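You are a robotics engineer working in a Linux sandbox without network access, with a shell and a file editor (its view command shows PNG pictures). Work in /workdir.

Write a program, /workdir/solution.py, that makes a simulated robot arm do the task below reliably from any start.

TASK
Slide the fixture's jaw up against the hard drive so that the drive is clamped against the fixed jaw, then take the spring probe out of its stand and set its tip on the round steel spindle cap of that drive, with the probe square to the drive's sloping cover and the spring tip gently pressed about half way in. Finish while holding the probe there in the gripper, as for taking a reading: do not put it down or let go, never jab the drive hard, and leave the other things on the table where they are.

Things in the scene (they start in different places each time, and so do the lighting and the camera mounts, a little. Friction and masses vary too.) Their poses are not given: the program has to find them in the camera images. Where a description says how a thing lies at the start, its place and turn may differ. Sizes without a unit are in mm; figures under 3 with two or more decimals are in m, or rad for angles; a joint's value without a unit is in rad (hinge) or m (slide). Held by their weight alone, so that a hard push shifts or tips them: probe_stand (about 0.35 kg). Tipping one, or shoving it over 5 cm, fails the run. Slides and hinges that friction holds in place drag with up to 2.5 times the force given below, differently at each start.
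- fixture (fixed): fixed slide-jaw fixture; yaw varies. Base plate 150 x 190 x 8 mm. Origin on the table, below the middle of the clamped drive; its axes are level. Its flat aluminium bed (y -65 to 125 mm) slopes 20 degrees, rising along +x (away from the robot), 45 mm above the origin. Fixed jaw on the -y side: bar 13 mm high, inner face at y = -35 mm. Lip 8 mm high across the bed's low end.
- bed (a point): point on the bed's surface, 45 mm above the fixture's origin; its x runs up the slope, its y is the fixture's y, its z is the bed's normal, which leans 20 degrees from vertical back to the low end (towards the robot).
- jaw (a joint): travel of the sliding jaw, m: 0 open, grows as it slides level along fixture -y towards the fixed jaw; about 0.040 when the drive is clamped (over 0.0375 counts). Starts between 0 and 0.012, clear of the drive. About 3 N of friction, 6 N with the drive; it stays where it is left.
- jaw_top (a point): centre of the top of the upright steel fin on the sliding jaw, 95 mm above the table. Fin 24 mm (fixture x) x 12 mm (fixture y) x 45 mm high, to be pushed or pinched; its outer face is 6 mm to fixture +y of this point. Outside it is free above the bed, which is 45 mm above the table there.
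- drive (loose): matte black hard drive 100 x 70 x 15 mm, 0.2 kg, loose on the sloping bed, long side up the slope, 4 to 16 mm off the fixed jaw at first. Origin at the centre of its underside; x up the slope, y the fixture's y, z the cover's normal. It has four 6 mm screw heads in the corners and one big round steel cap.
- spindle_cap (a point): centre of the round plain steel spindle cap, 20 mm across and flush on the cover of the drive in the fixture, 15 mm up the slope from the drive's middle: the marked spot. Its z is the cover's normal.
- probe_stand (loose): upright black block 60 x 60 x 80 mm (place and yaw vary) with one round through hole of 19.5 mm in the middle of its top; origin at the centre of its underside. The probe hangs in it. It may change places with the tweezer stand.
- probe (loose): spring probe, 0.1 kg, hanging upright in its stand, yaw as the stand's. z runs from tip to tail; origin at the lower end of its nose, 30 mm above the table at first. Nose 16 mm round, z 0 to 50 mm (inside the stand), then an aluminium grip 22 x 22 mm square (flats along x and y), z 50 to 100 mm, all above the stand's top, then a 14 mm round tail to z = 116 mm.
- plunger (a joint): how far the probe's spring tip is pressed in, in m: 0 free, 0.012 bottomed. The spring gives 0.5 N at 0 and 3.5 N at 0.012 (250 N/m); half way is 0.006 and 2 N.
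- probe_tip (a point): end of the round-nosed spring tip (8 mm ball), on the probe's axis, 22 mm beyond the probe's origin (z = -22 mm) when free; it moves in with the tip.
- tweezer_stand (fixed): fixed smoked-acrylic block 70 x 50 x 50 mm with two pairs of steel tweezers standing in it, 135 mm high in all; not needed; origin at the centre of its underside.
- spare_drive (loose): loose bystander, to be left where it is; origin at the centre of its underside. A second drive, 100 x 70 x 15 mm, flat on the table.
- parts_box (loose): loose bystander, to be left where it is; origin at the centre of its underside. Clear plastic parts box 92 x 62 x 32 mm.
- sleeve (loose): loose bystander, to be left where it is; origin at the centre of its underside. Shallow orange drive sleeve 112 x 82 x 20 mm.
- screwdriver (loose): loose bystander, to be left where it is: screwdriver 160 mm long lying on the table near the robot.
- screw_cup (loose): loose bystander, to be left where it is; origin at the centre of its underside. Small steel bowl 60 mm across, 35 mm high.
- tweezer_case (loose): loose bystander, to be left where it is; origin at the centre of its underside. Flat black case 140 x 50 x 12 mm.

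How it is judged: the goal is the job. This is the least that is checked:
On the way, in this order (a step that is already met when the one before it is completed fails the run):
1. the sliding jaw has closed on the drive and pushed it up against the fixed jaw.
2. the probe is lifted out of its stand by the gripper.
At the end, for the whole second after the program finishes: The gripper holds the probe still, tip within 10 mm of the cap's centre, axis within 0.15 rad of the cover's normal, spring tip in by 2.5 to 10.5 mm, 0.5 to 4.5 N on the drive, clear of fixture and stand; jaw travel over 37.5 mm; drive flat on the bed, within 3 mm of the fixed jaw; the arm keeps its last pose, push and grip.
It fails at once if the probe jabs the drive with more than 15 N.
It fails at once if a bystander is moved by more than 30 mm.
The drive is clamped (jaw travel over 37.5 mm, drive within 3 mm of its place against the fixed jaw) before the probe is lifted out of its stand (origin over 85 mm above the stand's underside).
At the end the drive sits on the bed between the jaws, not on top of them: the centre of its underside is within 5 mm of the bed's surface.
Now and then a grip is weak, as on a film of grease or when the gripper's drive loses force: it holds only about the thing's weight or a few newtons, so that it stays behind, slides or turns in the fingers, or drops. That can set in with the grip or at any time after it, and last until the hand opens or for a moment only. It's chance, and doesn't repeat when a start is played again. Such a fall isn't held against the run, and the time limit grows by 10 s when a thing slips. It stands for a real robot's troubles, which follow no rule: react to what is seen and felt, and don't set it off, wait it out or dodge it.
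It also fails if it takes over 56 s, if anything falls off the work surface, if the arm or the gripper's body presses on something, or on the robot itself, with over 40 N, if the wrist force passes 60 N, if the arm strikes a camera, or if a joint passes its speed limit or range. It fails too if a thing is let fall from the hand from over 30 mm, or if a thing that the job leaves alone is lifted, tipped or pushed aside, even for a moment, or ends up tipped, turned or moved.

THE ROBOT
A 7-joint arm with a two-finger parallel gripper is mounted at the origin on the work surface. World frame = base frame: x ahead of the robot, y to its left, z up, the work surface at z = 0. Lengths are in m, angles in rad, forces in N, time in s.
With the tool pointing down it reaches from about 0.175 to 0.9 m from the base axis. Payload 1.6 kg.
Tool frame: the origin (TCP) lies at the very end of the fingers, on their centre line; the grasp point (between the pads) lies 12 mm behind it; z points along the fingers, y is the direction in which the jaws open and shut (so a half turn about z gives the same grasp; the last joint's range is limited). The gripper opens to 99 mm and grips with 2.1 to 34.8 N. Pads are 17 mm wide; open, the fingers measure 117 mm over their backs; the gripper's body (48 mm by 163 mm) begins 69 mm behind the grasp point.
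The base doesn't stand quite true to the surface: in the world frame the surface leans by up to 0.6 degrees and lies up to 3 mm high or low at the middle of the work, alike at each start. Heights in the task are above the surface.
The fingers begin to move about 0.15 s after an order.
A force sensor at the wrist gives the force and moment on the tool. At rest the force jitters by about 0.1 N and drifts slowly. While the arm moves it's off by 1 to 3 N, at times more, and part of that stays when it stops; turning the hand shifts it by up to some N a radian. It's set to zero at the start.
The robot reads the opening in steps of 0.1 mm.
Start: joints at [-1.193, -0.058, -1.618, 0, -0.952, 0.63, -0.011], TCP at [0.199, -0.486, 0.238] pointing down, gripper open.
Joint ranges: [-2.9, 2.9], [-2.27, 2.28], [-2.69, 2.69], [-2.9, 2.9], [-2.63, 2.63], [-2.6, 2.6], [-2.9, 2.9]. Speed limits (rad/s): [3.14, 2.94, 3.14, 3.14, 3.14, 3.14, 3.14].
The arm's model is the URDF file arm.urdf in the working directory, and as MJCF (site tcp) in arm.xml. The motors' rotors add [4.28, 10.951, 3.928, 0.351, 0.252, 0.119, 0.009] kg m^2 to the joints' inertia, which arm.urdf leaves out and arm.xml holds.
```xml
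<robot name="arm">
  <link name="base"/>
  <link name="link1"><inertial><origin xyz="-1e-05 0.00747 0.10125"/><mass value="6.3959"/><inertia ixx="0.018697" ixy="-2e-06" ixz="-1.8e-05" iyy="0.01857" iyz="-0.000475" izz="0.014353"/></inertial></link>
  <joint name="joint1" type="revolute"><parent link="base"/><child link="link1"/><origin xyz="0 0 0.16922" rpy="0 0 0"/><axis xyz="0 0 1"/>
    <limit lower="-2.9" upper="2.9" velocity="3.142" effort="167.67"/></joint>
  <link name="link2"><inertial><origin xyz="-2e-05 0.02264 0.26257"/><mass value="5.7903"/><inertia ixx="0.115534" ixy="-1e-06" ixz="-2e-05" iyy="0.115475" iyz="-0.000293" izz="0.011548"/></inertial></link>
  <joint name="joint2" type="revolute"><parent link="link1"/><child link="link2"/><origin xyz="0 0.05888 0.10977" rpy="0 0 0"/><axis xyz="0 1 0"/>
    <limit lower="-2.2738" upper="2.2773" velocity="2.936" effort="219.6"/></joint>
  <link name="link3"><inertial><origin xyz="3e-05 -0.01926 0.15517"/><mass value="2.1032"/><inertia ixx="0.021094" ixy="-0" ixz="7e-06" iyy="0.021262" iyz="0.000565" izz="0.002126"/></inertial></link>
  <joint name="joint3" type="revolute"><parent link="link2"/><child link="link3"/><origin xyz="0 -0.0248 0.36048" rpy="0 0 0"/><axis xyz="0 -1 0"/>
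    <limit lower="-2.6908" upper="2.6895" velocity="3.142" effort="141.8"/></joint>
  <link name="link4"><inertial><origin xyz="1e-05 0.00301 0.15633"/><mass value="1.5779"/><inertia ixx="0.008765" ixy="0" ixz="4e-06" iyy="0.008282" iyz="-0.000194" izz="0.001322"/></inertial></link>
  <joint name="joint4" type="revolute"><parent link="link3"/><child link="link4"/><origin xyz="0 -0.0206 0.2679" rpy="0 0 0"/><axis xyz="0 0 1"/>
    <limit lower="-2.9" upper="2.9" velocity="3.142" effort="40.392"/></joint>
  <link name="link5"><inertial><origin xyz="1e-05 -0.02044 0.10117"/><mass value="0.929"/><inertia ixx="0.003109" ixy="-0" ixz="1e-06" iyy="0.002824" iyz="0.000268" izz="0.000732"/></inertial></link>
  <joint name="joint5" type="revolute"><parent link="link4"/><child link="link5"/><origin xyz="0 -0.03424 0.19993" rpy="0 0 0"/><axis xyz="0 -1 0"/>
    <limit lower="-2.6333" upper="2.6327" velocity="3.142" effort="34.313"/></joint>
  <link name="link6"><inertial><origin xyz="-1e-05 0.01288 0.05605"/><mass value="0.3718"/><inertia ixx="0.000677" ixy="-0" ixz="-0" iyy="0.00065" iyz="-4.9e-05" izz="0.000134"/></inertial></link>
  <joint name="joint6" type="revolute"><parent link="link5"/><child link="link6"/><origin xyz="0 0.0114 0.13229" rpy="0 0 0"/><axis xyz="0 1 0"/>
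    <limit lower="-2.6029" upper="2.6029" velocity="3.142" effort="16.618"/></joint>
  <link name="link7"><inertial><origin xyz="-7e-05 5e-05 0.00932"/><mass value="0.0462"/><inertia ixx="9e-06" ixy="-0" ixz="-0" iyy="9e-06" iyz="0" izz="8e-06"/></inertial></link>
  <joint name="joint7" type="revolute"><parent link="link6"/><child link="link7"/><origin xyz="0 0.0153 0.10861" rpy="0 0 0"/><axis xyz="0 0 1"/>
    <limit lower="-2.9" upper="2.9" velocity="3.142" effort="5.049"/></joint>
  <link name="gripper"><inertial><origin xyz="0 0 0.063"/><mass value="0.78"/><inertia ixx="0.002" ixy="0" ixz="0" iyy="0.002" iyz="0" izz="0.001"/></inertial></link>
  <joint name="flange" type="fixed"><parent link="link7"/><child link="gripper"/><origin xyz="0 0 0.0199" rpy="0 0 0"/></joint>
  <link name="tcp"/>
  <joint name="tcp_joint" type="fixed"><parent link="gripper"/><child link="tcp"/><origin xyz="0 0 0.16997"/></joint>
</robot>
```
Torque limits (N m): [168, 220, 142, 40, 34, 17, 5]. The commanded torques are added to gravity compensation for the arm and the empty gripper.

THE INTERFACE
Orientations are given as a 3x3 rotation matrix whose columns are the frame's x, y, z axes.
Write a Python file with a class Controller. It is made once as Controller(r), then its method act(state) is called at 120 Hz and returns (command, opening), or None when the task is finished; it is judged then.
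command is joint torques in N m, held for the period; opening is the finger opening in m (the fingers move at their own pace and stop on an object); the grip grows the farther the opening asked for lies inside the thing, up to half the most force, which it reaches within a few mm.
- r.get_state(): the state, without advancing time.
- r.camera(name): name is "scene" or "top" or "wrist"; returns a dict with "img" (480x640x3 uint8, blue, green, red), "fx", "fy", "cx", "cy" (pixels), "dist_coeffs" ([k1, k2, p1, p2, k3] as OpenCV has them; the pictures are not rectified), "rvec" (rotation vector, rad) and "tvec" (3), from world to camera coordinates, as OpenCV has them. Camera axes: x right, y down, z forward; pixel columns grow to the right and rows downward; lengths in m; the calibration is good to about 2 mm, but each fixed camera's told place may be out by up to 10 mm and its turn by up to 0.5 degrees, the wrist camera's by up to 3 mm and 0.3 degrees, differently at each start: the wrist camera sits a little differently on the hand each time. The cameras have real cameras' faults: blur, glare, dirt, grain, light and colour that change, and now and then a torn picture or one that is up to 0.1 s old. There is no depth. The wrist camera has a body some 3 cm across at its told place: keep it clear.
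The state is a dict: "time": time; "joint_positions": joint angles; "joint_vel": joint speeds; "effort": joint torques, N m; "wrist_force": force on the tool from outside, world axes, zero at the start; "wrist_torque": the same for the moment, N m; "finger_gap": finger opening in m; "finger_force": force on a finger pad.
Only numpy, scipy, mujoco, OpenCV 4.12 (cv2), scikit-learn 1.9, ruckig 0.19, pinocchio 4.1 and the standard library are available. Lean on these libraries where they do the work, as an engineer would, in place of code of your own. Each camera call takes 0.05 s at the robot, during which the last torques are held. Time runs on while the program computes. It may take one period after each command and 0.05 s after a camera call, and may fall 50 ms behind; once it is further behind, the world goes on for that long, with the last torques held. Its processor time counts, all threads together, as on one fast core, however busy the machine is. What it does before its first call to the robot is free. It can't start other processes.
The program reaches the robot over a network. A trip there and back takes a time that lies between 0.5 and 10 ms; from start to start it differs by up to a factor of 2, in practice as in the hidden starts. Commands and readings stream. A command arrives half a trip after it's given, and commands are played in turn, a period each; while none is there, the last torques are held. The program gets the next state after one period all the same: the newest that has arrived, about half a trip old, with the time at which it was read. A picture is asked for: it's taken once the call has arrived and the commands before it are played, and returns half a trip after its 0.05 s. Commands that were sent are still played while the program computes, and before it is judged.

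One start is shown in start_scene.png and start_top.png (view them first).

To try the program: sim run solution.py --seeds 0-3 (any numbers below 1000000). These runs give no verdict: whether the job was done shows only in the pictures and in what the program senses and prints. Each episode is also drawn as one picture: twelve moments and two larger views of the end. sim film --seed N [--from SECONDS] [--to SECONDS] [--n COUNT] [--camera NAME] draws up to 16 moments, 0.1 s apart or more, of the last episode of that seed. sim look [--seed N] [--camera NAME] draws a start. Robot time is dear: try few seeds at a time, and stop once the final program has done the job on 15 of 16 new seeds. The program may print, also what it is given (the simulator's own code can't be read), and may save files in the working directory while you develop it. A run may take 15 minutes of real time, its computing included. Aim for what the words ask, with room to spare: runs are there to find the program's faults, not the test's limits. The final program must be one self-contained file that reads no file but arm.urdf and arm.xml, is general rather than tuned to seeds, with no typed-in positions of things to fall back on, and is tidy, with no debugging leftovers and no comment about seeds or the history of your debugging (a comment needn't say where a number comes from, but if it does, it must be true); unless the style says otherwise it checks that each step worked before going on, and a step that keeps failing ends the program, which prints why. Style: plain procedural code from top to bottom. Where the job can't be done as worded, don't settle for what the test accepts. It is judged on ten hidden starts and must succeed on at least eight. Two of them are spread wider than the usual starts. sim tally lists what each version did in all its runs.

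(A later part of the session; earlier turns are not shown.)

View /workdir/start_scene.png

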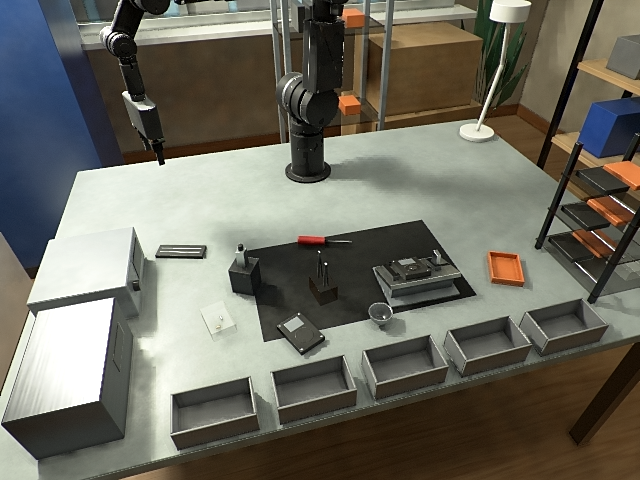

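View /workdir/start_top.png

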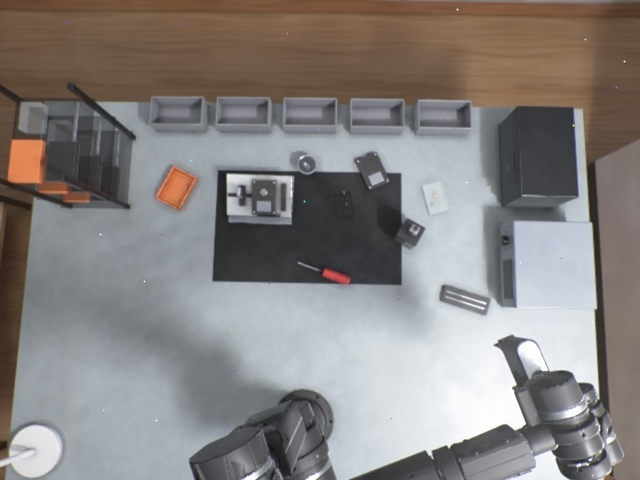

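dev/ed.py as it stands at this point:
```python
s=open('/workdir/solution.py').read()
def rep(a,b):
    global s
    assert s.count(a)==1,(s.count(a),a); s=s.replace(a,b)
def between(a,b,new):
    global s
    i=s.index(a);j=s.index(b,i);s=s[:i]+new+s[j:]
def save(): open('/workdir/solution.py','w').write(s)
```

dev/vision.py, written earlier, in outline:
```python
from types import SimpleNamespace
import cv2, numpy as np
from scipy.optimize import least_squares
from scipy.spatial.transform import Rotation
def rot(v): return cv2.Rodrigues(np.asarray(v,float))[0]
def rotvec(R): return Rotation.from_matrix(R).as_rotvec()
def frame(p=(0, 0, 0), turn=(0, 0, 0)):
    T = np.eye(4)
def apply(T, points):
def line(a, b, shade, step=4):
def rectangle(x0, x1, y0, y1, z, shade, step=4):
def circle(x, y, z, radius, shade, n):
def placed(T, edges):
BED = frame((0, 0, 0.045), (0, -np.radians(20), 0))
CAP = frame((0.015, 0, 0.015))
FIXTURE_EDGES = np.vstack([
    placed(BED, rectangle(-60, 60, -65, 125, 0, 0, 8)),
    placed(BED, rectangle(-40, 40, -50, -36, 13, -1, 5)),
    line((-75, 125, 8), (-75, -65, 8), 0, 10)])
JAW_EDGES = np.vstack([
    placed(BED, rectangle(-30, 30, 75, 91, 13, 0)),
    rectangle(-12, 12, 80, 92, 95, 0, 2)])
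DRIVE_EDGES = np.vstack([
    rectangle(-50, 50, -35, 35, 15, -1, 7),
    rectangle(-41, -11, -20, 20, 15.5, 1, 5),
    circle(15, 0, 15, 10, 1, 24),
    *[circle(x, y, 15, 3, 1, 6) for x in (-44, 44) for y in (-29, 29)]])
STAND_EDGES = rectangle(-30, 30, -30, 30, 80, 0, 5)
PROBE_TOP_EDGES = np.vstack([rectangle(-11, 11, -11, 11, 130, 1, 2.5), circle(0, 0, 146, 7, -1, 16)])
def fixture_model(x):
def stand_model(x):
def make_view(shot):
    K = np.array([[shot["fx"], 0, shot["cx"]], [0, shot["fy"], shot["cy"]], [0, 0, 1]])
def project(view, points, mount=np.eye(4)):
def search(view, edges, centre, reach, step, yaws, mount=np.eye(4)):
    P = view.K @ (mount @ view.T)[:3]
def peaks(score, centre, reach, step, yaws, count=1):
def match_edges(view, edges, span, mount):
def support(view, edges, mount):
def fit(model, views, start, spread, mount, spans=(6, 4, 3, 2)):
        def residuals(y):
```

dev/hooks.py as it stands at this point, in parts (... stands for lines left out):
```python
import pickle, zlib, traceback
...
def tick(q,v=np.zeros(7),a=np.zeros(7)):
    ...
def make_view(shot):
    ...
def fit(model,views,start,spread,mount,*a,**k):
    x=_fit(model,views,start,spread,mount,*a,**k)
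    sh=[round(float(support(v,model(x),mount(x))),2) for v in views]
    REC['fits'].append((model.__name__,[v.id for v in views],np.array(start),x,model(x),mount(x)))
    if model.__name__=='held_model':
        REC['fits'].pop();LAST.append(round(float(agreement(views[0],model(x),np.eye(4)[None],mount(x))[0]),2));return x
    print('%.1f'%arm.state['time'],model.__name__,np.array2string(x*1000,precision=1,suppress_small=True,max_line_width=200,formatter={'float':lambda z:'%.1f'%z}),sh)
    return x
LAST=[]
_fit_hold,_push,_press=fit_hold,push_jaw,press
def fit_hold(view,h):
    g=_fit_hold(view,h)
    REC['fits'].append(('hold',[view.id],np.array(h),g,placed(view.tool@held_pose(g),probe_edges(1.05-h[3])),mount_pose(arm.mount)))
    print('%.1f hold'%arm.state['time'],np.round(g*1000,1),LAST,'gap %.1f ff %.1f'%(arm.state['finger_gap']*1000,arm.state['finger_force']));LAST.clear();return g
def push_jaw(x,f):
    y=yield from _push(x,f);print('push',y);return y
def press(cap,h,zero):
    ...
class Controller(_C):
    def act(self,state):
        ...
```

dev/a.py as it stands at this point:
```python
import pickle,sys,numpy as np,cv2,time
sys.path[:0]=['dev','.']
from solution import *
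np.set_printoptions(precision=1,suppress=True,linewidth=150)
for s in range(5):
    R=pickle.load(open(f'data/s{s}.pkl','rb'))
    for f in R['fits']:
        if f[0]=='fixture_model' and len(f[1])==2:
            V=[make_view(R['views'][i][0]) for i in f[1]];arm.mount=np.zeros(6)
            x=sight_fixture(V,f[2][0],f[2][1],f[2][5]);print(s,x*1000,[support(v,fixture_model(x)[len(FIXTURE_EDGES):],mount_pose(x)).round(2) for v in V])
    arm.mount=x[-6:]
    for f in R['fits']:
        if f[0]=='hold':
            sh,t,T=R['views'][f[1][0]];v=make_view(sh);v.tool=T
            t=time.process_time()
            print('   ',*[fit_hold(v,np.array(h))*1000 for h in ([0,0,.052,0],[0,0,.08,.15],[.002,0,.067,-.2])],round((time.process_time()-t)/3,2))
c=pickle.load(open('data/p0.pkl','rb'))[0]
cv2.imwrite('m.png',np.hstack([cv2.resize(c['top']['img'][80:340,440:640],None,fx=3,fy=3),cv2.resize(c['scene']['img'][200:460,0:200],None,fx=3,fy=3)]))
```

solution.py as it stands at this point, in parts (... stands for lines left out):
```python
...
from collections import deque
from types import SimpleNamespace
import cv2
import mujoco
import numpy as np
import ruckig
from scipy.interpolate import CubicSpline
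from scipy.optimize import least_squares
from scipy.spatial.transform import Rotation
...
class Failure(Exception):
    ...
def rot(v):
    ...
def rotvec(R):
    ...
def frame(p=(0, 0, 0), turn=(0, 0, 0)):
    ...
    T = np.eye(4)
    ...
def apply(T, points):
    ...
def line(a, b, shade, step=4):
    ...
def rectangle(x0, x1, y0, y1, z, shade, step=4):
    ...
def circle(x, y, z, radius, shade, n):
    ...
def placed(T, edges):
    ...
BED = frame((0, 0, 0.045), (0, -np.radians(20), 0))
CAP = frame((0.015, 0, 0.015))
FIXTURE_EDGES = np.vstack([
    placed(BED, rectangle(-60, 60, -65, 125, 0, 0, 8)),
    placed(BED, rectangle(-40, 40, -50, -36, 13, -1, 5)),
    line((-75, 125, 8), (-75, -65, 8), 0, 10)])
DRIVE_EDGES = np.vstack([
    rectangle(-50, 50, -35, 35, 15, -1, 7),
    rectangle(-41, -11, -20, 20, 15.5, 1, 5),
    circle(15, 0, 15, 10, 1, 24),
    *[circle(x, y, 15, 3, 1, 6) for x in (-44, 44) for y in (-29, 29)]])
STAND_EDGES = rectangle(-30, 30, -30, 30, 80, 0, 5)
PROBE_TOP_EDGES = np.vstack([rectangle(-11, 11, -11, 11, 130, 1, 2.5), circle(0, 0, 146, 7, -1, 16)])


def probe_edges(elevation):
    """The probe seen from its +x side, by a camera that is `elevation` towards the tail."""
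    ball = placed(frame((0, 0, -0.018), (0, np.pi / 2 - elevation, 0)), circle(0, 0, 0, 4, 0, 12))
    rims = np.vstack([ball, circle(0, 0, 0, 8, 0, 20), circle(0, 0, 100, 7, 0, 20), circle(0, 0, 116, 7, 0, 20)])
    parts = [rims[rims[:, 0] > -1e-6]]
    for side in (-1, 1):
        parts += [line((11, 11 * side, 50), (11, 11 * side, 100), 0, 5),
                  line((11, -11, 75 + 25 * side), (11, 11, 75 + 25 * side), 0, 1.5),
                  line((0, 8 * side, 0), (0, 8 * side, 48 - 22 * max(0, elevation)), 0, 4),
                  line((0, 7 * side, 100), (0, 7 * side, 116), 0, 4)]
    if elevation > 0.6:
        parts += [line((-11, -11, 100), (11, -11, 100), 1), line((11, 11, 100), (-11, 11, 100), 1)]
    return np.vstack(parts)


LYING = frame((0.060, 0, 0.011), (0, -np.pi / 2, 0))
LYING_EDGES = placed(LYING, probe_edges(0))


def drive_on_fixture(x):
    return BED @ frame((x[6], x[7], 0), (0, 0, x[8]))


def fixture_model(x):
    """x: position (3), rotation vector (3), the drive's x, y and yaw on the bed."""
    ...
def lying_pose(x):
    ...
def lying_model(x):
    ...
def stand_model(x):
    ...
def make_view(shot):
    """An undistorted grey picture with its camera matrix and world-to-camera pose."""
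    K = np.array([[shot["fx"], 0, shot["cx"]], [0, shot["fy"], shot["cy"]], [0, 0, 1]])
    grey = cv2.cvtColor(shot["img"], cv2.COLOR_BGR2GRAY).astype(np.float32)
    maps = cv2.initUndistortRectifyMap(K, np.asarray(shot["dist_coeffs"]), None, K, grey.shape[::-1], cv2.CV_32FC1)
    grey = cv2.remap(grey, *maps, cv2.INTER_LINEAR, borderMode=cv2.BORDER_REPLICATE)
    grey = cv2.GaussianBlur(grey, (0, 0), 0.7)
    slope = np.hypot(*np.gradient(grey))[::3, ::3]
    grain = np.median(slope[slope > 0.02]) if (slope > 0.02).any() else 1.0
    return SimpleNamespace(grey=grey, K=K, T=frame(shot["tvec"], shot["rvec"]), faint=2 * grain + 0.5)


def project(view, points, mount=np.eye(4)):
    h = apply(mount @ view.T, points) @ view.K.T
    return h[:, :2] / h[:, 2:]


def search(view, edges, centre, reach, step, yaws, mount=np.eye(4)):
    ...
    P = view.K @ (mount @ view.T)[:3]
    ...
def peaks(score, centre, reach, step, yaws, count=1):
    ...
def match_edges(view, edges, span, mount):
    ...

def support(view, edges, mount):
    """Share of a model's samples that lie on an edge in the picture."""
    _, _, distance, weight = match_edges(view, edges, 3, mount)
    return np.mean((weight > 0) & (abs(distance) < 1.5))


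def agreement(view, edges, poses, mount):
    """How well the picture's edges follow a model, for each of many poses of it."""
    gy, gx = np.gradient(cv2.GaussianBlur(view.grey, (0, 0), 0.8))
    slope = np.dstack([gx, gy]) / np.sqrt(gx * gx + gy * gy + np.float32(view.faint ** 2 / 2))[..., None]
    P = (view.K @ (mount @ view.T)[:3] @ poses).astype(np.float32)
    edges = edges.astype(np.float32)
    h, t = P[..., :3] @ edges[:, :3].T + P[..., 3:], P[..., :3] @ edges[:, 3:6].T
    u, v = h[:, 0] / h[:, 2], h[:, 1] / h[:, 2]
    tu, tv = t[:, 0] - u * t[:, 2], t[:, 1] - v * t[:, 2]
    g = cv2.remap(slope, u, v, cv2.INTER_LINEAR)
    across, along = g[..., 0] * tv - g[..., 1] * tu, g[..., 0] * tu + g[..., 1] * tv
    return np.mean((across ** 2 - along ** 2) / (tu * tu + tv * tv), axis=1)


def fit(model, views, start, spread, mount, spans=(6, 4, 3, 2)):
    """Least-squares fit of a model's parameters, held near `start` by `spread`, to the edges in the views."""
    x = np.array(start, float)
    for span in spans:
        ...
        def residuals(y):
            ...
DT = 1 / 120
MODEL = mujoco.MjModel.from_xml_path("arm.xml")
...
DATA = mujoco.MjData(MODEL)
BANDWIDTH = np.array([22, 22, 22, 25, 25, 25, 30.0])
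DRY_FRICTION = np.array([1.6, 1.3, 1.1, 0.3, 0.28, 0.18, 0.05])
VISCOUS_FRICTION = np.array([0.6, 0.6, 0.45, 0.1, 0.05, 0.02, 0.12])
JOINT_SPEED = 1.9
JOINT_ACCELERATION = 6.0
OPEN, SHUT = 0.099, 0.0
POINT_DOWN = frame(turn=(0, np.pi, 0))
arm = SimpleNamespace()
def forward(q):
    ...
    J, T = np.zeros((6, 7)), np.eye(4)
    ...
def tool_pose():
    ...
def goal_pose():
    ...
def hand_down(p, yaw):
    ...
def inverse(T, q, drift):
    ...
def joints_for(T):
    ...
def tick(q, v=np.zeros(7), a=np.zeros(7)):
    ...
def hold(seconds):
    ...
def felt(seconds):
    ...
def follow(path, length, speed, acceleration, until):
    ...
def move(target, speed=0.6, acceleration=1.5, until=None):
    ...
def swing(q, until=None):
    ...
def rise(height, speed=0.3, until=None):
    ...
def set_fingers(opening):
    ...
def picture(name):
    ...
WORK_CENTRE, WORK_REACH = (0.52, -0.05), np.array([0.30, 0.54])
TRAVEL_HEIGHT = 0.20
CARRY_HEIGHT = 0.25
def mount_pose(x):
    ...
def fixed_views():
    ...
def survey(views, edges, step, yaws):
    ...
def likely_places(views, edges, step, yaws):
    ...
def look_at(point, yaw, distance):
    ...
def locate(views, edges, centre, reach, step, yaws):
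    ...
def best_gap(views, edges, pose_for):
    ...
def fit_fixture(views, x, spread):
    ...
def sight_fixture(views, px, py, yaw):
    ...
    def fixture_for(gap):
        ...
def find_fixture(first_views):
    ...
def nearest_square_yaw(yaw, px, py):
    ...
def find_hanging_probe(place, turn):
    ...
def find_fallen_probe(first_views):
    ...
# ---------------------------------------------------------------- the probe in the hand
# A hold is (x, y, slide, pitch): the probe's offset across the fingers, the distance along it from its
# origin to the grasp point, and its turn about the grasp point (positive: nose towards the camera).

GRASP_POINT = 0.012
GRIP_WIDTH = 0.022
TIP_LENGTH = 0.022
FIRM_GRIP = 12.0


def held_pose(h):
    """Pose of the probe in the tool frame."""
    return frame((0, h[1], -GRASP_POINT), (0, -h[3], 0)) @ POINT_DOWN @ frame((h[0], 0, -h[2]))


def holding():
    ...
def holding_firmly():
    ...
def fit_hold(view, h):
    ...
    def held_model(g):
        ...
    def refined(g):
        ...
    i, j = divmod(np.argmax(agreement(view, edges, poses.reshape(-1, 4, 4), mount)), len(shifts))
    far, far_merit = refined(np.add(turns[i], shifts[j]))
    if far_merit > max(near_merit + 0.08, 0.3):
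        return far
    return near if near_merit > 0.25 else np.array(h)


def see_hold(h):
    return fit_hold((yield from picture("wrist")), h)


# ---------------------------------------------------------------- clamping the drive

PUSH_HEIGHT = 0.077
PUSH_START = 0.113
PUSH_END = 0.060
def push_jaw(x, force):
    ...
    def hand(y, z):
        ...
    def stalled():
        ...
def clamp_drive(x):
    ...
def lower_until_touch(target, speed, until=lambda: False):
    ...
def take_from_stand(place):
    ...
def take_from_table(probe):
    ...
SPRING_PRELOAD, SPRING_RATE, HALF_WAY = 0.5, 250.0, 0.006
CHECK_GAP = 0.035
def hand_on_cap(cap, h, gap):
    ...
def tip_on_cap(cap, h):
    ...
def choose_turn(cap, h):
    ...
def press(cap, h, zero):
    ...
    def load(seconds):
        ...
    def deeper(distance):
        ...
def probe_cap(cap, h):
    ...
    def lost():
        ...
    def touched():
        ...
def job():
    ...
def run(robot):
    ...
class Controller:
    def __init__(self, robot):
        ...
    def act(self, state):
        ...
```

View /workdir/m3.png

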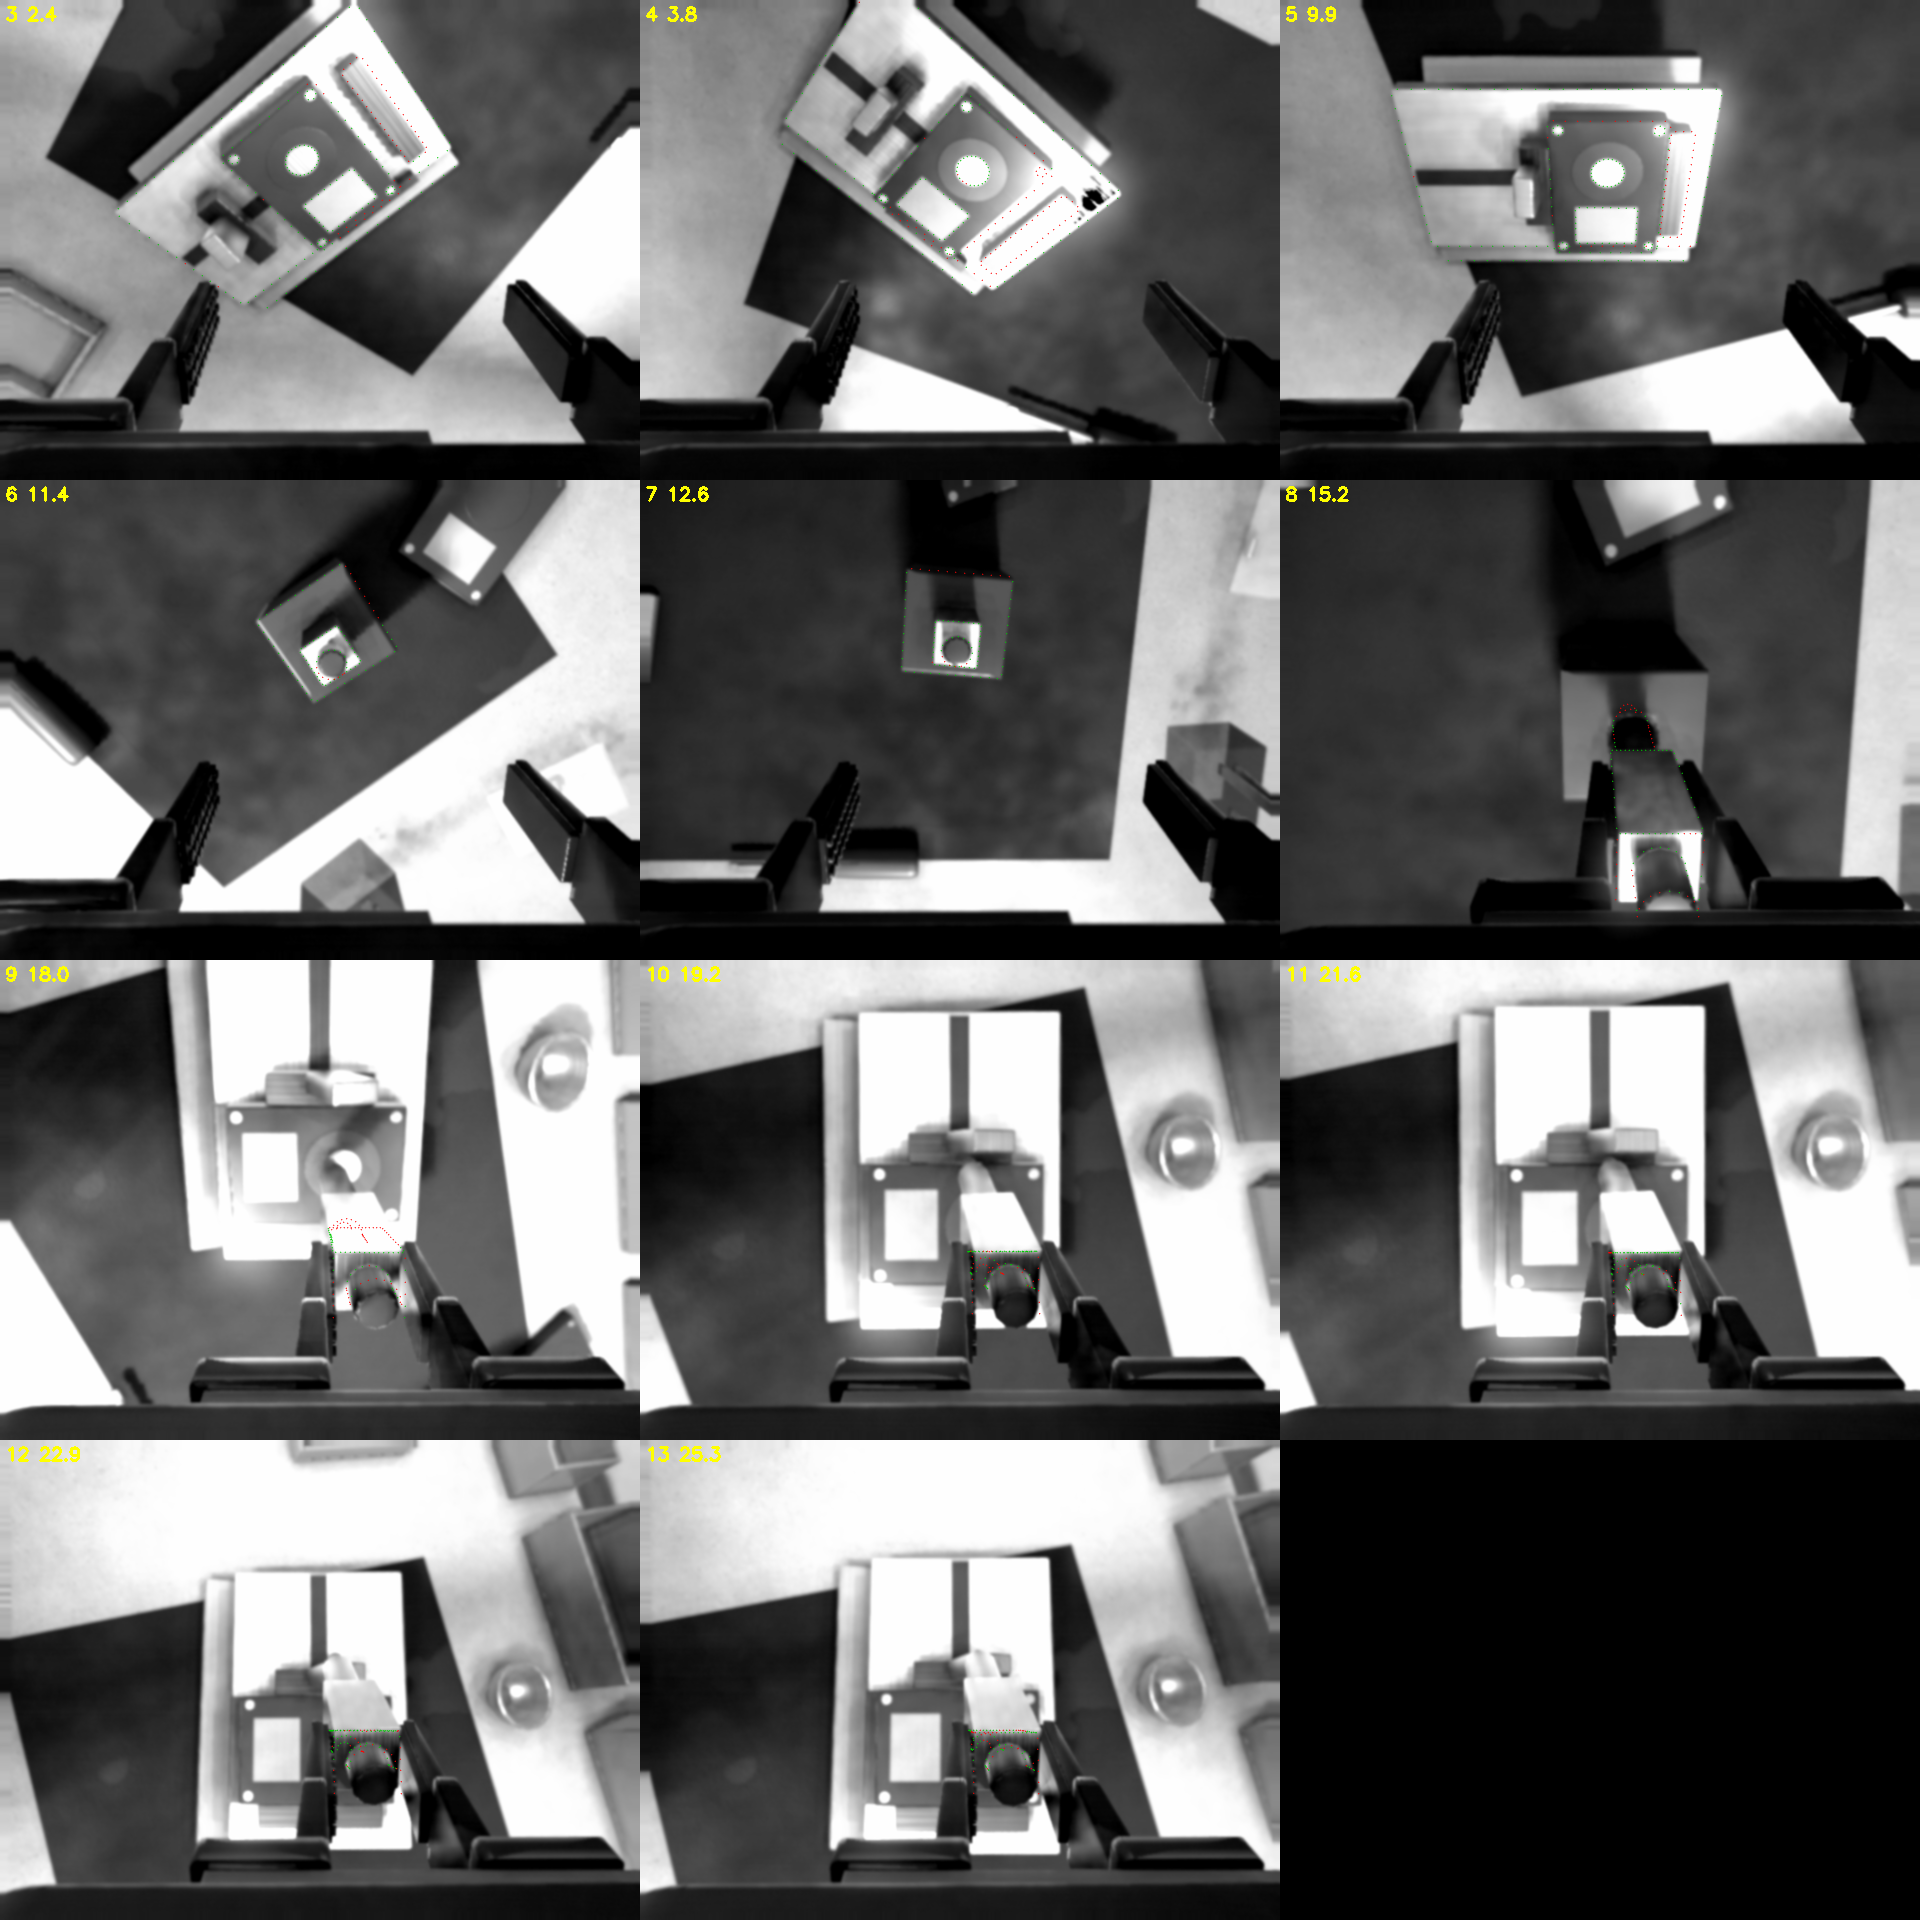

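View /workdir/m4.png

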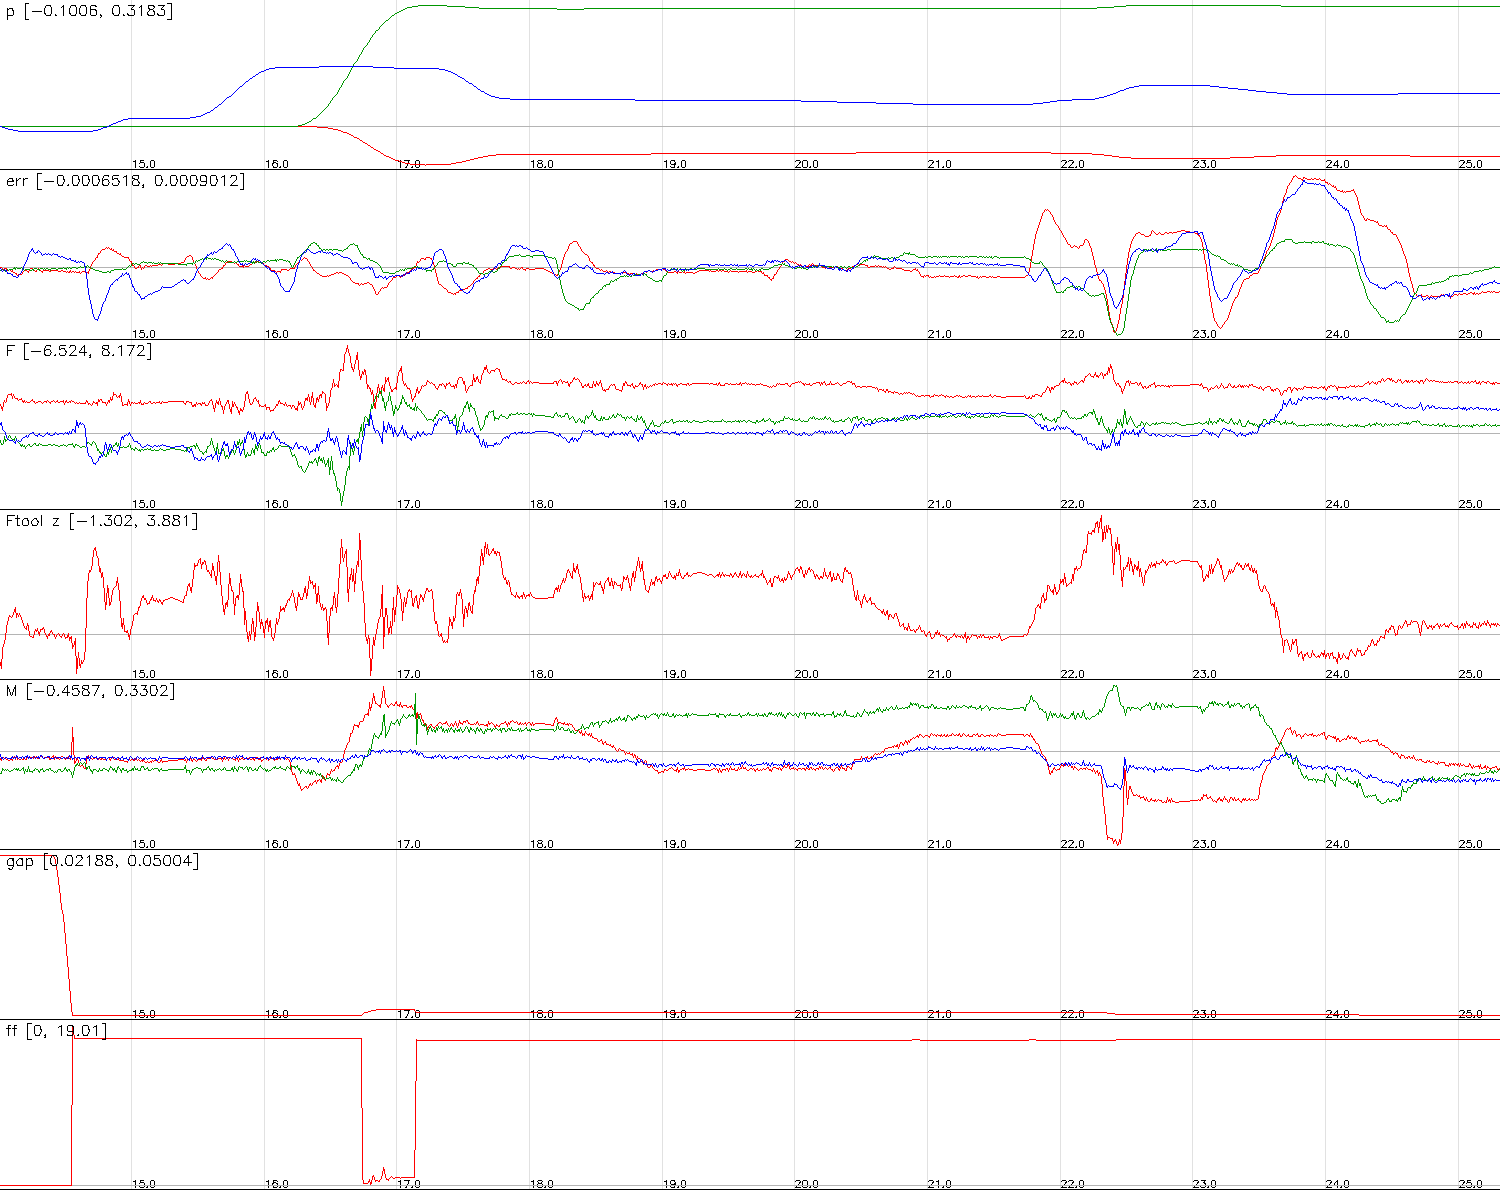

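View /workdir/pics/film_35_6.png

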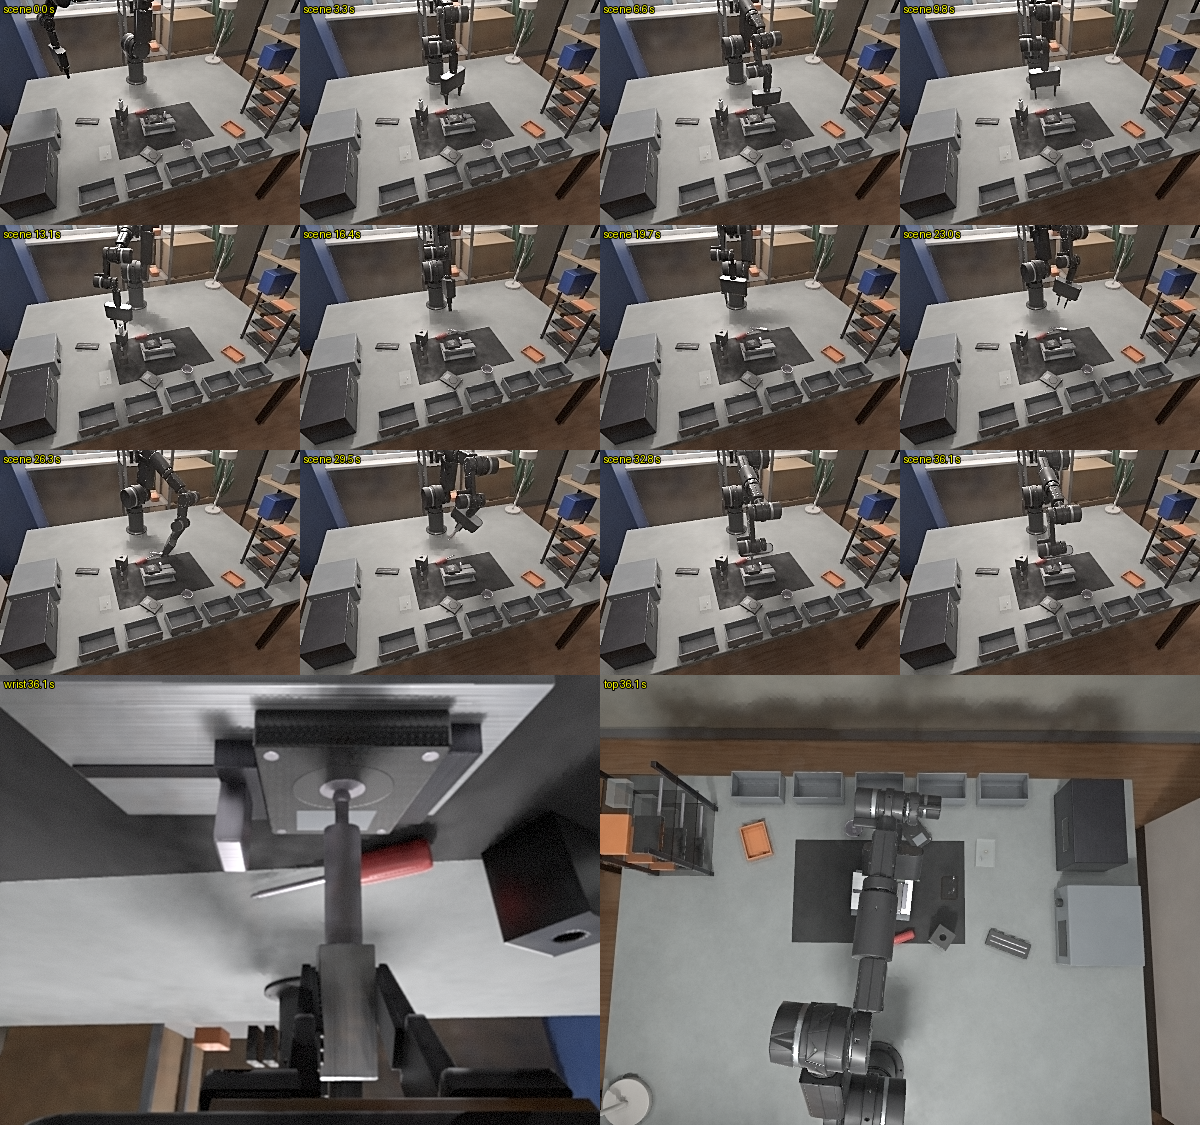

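```bash
cd /workdir; cat > dev/e.py <<'E'
from ed import *
between('def probe_edges','LYING = ','''def probe_edges(elevation):
    """The edges of the probe that show from its +x side, to a camera that is `elevation` towards the tail."""
    ball = placed(frame((0, 0, -0.018), (0, np.pi / 2 - elevation, 0)), circle(0, 0, 0, 4, 0, 12))
    rims = np.vstack([ball, circle(0, 0, 0, 8, 0, 20), circle(0, 0, 100, 7, 0, 20), circle(0, 0, 116, 7, 0, 20)])
    parts = [rims[rims[:, 0] > -1e-6]]
    for side in (-1, 1):
        parts += [line((11, 11 * side, 50), (11, 11 * side, 100), 0, 5),
                  line((11, -11, 75 + 25 * side), (11, 11, 75 + 25 * side), 0, 1.5),
                  line((0, 8 * side, 0), (0, 8 * side, 50), 0),
                  line((0, 7 * side, 100), (0, 7 * side, 116), 0)]
        if elevation > 0.7:
            parts.append(line((-11, 11 * side, 100), (11, 11 * side, 100), 0))
    edges = np.vstack(parts)
    x, z = edges[:, 0], edges[:, 2]
    behind_grip = (z < 0.050) & ((0.011 - x) * np.tan(min(elevation, 1.55)) > 0.050 - z)
    end_on = (z < 0.099) & (elevation > 1.47)
    return edges[~(behind_grip | end_on)]


''')
between('def agreement(','def fit(','''def agreement(view, edges, poses, mount):
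    """For each of many poses of a model, about how many of its samples lie along edges in the picture."""
    P = (view.K @ (mount @ view.T)[:3] @ poses).astype(np.float32)
    edges = edges.astype(np.float32)
    h, t = P[..., :3] @ edges[:, :3].T + P[..., 3:], P[..., :3] @ edges[:, 3:6].T
    u, v = h[:, 0] / h[:, 2], h[:, 1] / h[:, 2]
    tu, tv = t[:, 0] - u * t[:, 2], t[:, 1] - v * t[:, 2]
    g = cv2.remap(view.slope, u, v, cv2.INTER_LINEAR)
    across, along = g[..., 0] * tv - g[..., 1] * tu, g[..., 0] * tu + g[..., 1] * tv
    return np.sum((across ** 2 - along ** 2) / np.sqrt(tu * tu + tv * tv + 1), axis=1) / view.K[0, 0]


''')
between('    slope = np.hypot(*np.gradient(grey))','def project','''    gy, gx = np.gradient(cv2.GaussianBlur(grey, (0, 0), 0.8))
    steepness = np.hypot(*np.gradient(grey))[::3, ::3]
    faint = 2 * float(np.median(np.append(steepness[steepness > 0.02], 0.02))) + 0.5
    slope = np.dstack([gx, gy]) / np.sqrt(gx * gx + gy * gy + faint ** 2 / 2)[..., None]
    return SimpleNamespace(grey=grey, slope=slope, faint=faint, K=K, T=frame(shot["tvec"], shot["rvec"]))


''')
rep('''"""An undistorted grey picture with its camera matrix and world-to-camera pose."""''','''"""An undistorted grey picture, its gradient directions, the faintest slope that is not grain, and its camera."""''')
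between('def fit_hold','def see_hold','''def held_edges(h):
    """The probe's edges that the wrist camera sees at hold h."""
    eye = apply(np.linalg.inv(held_pose(h)), arm.camera[:3, 3])
    return probe_edges(np.arctan2(eye[2] - 0.050, eye[0] - 0.011))


def fit_hold(view, h):
    """The hold seen in a wrist view: h refined, unless a slid or turned probe fits clearly better."""
    view = SimpleNamespace(**{**vars(view), "T": view.T @ view.tool})
    mount = mount_pose(arm.mount)

    def refined(start):
        edges = held_edges(start)
        g = fit(lambda g: placed(held_pose(g), edges), [view], start, [0.001, 0.001, 0.002, 0.015],
                lambda _: mount, (4, 3, 2))
        return agreement(view, edges, held_pose(g)[None], mount)[0], g

    near_merit, near = refined(h)
    shifts = [(x, slide) for x in np.arange(-0.009, 0.0091, 0.001) for slide in np.arange(0.05, 0.128, 0.002)]
    shifted = np.array([frame((x, 0, -slide)) for x, slide in shifts])
    found = []
    for pitch in h[3] + np.arange(-0.6, 0.61, 0.04):
        merits = agreement(view, held_edges((0, 0, 0.085, pitch)), held_pose((0, h[1], 0, pitch)) @ shifted, mount)
        x, slide = shifts[merits.argmax()]
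        found.append((merits.max(), (x, h[1], slide, pitch)))
    far_merit, far = max((refined(g) for _, g in sorted(found)[-3:]), key=lambda result: result[0])
    if far_merit > max(1.2 * near_merit, CLEAR_SIGHT):
        return far
    return near if near_merit > CLEAR_SIGHT else np.array(h)


''')
rep("FIRM_GRIP = 12.0\n","FIRM_GRIP = 12.0\nCLEAR_SIGHT = 25\n")
save()
s=open('/workdir/dev/hooks.py').read()
s=s.replace("=='held_model'","=='<lambda>'").replace("probe_edges(1.05-h[3])","held_edges(g)").replace("[0]),2));return x","[0])));return x").replace("REC=dict","np.set_printoptions(suppress=True)\nREC=dict")
open('/workdir/dev/hooks.py','w').write(s)
E
python3 dev/e.py; cat > dev/holdtest.py <<'E'
import pickle,sys,numpy as np,cv2,time
sys.path[:0]=['dev','.']
import solution as S
from solution import *
from vision import draw
np.set_printoptions(precision=1,suppress=True,linewidth=150)
out=[];M=[]
_f=S.fit
def f2(model,views,*a):
    x=_f(model,views,*a);M.append(round(agreement(views[0],model(x),np.eye(4)[None],mount_pose(arm.mount))[0]));return x
S.fit=f2
for s in sys.argv[1:]:
    R=pickle.load(open(f'data/s{s}.pkl','rb'))
    arm.mount=R['fits'][0][3][-6:];print(s);h=None
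    sh,t,T=R['views'][0];arm.camera=np.linalg.inv(make_view(sh).T@T)
    for f in R['fits']:
        if f[0]=='hold':
            sh,t,T=R['views'][f[1][0]];v=make_view(sh);v.tool=T
            t=time.process_time();M.clear()
            h=f[2] if h is None or abs(f[2][3])>1 else h
            g=fit_hold(v,np.array(h));print('  ',g*1000,M,round(time.process_time()-t,2))
            if abs(g[2]-h[2])<.004:h=g
            out.append(cv2.resize(draw(v,placed(T@held_pose(g),held_edges(g)),mount_pose(arm.mount))[100:940,540:940],(270,567),interpolation=cv2.INTER_AREA))
out=out[-21:]
while len(out)%7: out.append(out[0]*0)
cv2.imwrite('m.png',np.vstack([np.hstack(out[i:i+7]) for i in range(0,len(out),7)]))
E
python3 dev/holdtest.py 1 2 3 5 6 4
```

View /workdir/m.png

```text
1
   [-0.4 -0.1 67.2 -7.1] [49, 47, 51, 52] 0.09
   [ -0.7  -0.   67.5 -10.6] [64, 50, 57, 65] 0.09
   [ -0.9  -0.1  67.8 -10.6] [64, 53, 62, 65] 0.09
   [ -1.   -0.1  68.  -13.3] [62, 48, 60, 62] 0.08
2
   [-0.8  0.5 66.5 -6. ] [47, 48, 51, 51] 0.08
   [-1.   0.2 67.4 -8.6] [59, 41, 53, 61] 0.08
   [ -1.3   0.3  68.3 -12. ] [68, 54, 54, 68] 0.08
   [ -1.7   0.2  68.7 -14.4] [72, 57, 65, 73] 0.08
3
   [ -0.5  -0.4  66.6 -10.9] [48, 51, 49, 48] 0.08
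   [ -0.7  -0.7  67.  -11.5] [49, 39, 49, 49] 0.09
   [ -0.9  -0.7  67.3 -13.1] [53, 45, 51, 53] 0.09
   [ -1.1  -0.7  67.4 -15.1] [52, 42, 53, 52] 0.09
5
   [ -1.1  -0.4  67.6 -27. ] [43, 40, 49, 52] 0.09
   [  -4.2   -0.    70.2 1021.3] [53, 55, 61, 66] 0.09
   [  -4.6   -0.1   70.3 1099.3] [59, 59, 64, 70] 0.09
   [  -4.4   -0.1   70.4 1099.6] [57, 50, 57, 63] 0.09
   [  -4.4   -0.1   70.3 1092. ] [64, 64, 69, 73] 0.1
6
   [-0.3 -0.5 66.4 -6.6] [48, 40, 45, 45] 0.09
   [  -5.3   -0.    70.  1099.1] [40, 39, 45, 45] 0.09
   [  -7.4   -0.4   69.1 1122.6] [55, 49, 47, 44] 0.09
   [  -7.1   -0.5   69.1 1120.8] [57, 49, 57, 54] 0.09
   [  -7.    -0.5   69.2 1117.5] [58, 51, 42, 56] 0.09
4
   [-0.3 -0.3 67.2 -0.5] [59, 55, 54, 56] 0.08
   [ -0.2  -0.4  51.9 196.3] [9, 34, 38, 38] 0.08
   [ -9.   -0.3  62.  518.5] [4, 38, 39, 38] 0.08
   [ -0.1  -0.2 102.2 436.6] [7, 37, 37, 40] 0.08
   [  4.   -0.3  91.7 -74.6] [11, 41, 36, 41] 0.08
   [   1.9   -0.1   92.2 -162.2] [11, 40, 40, 42] 0.08
```

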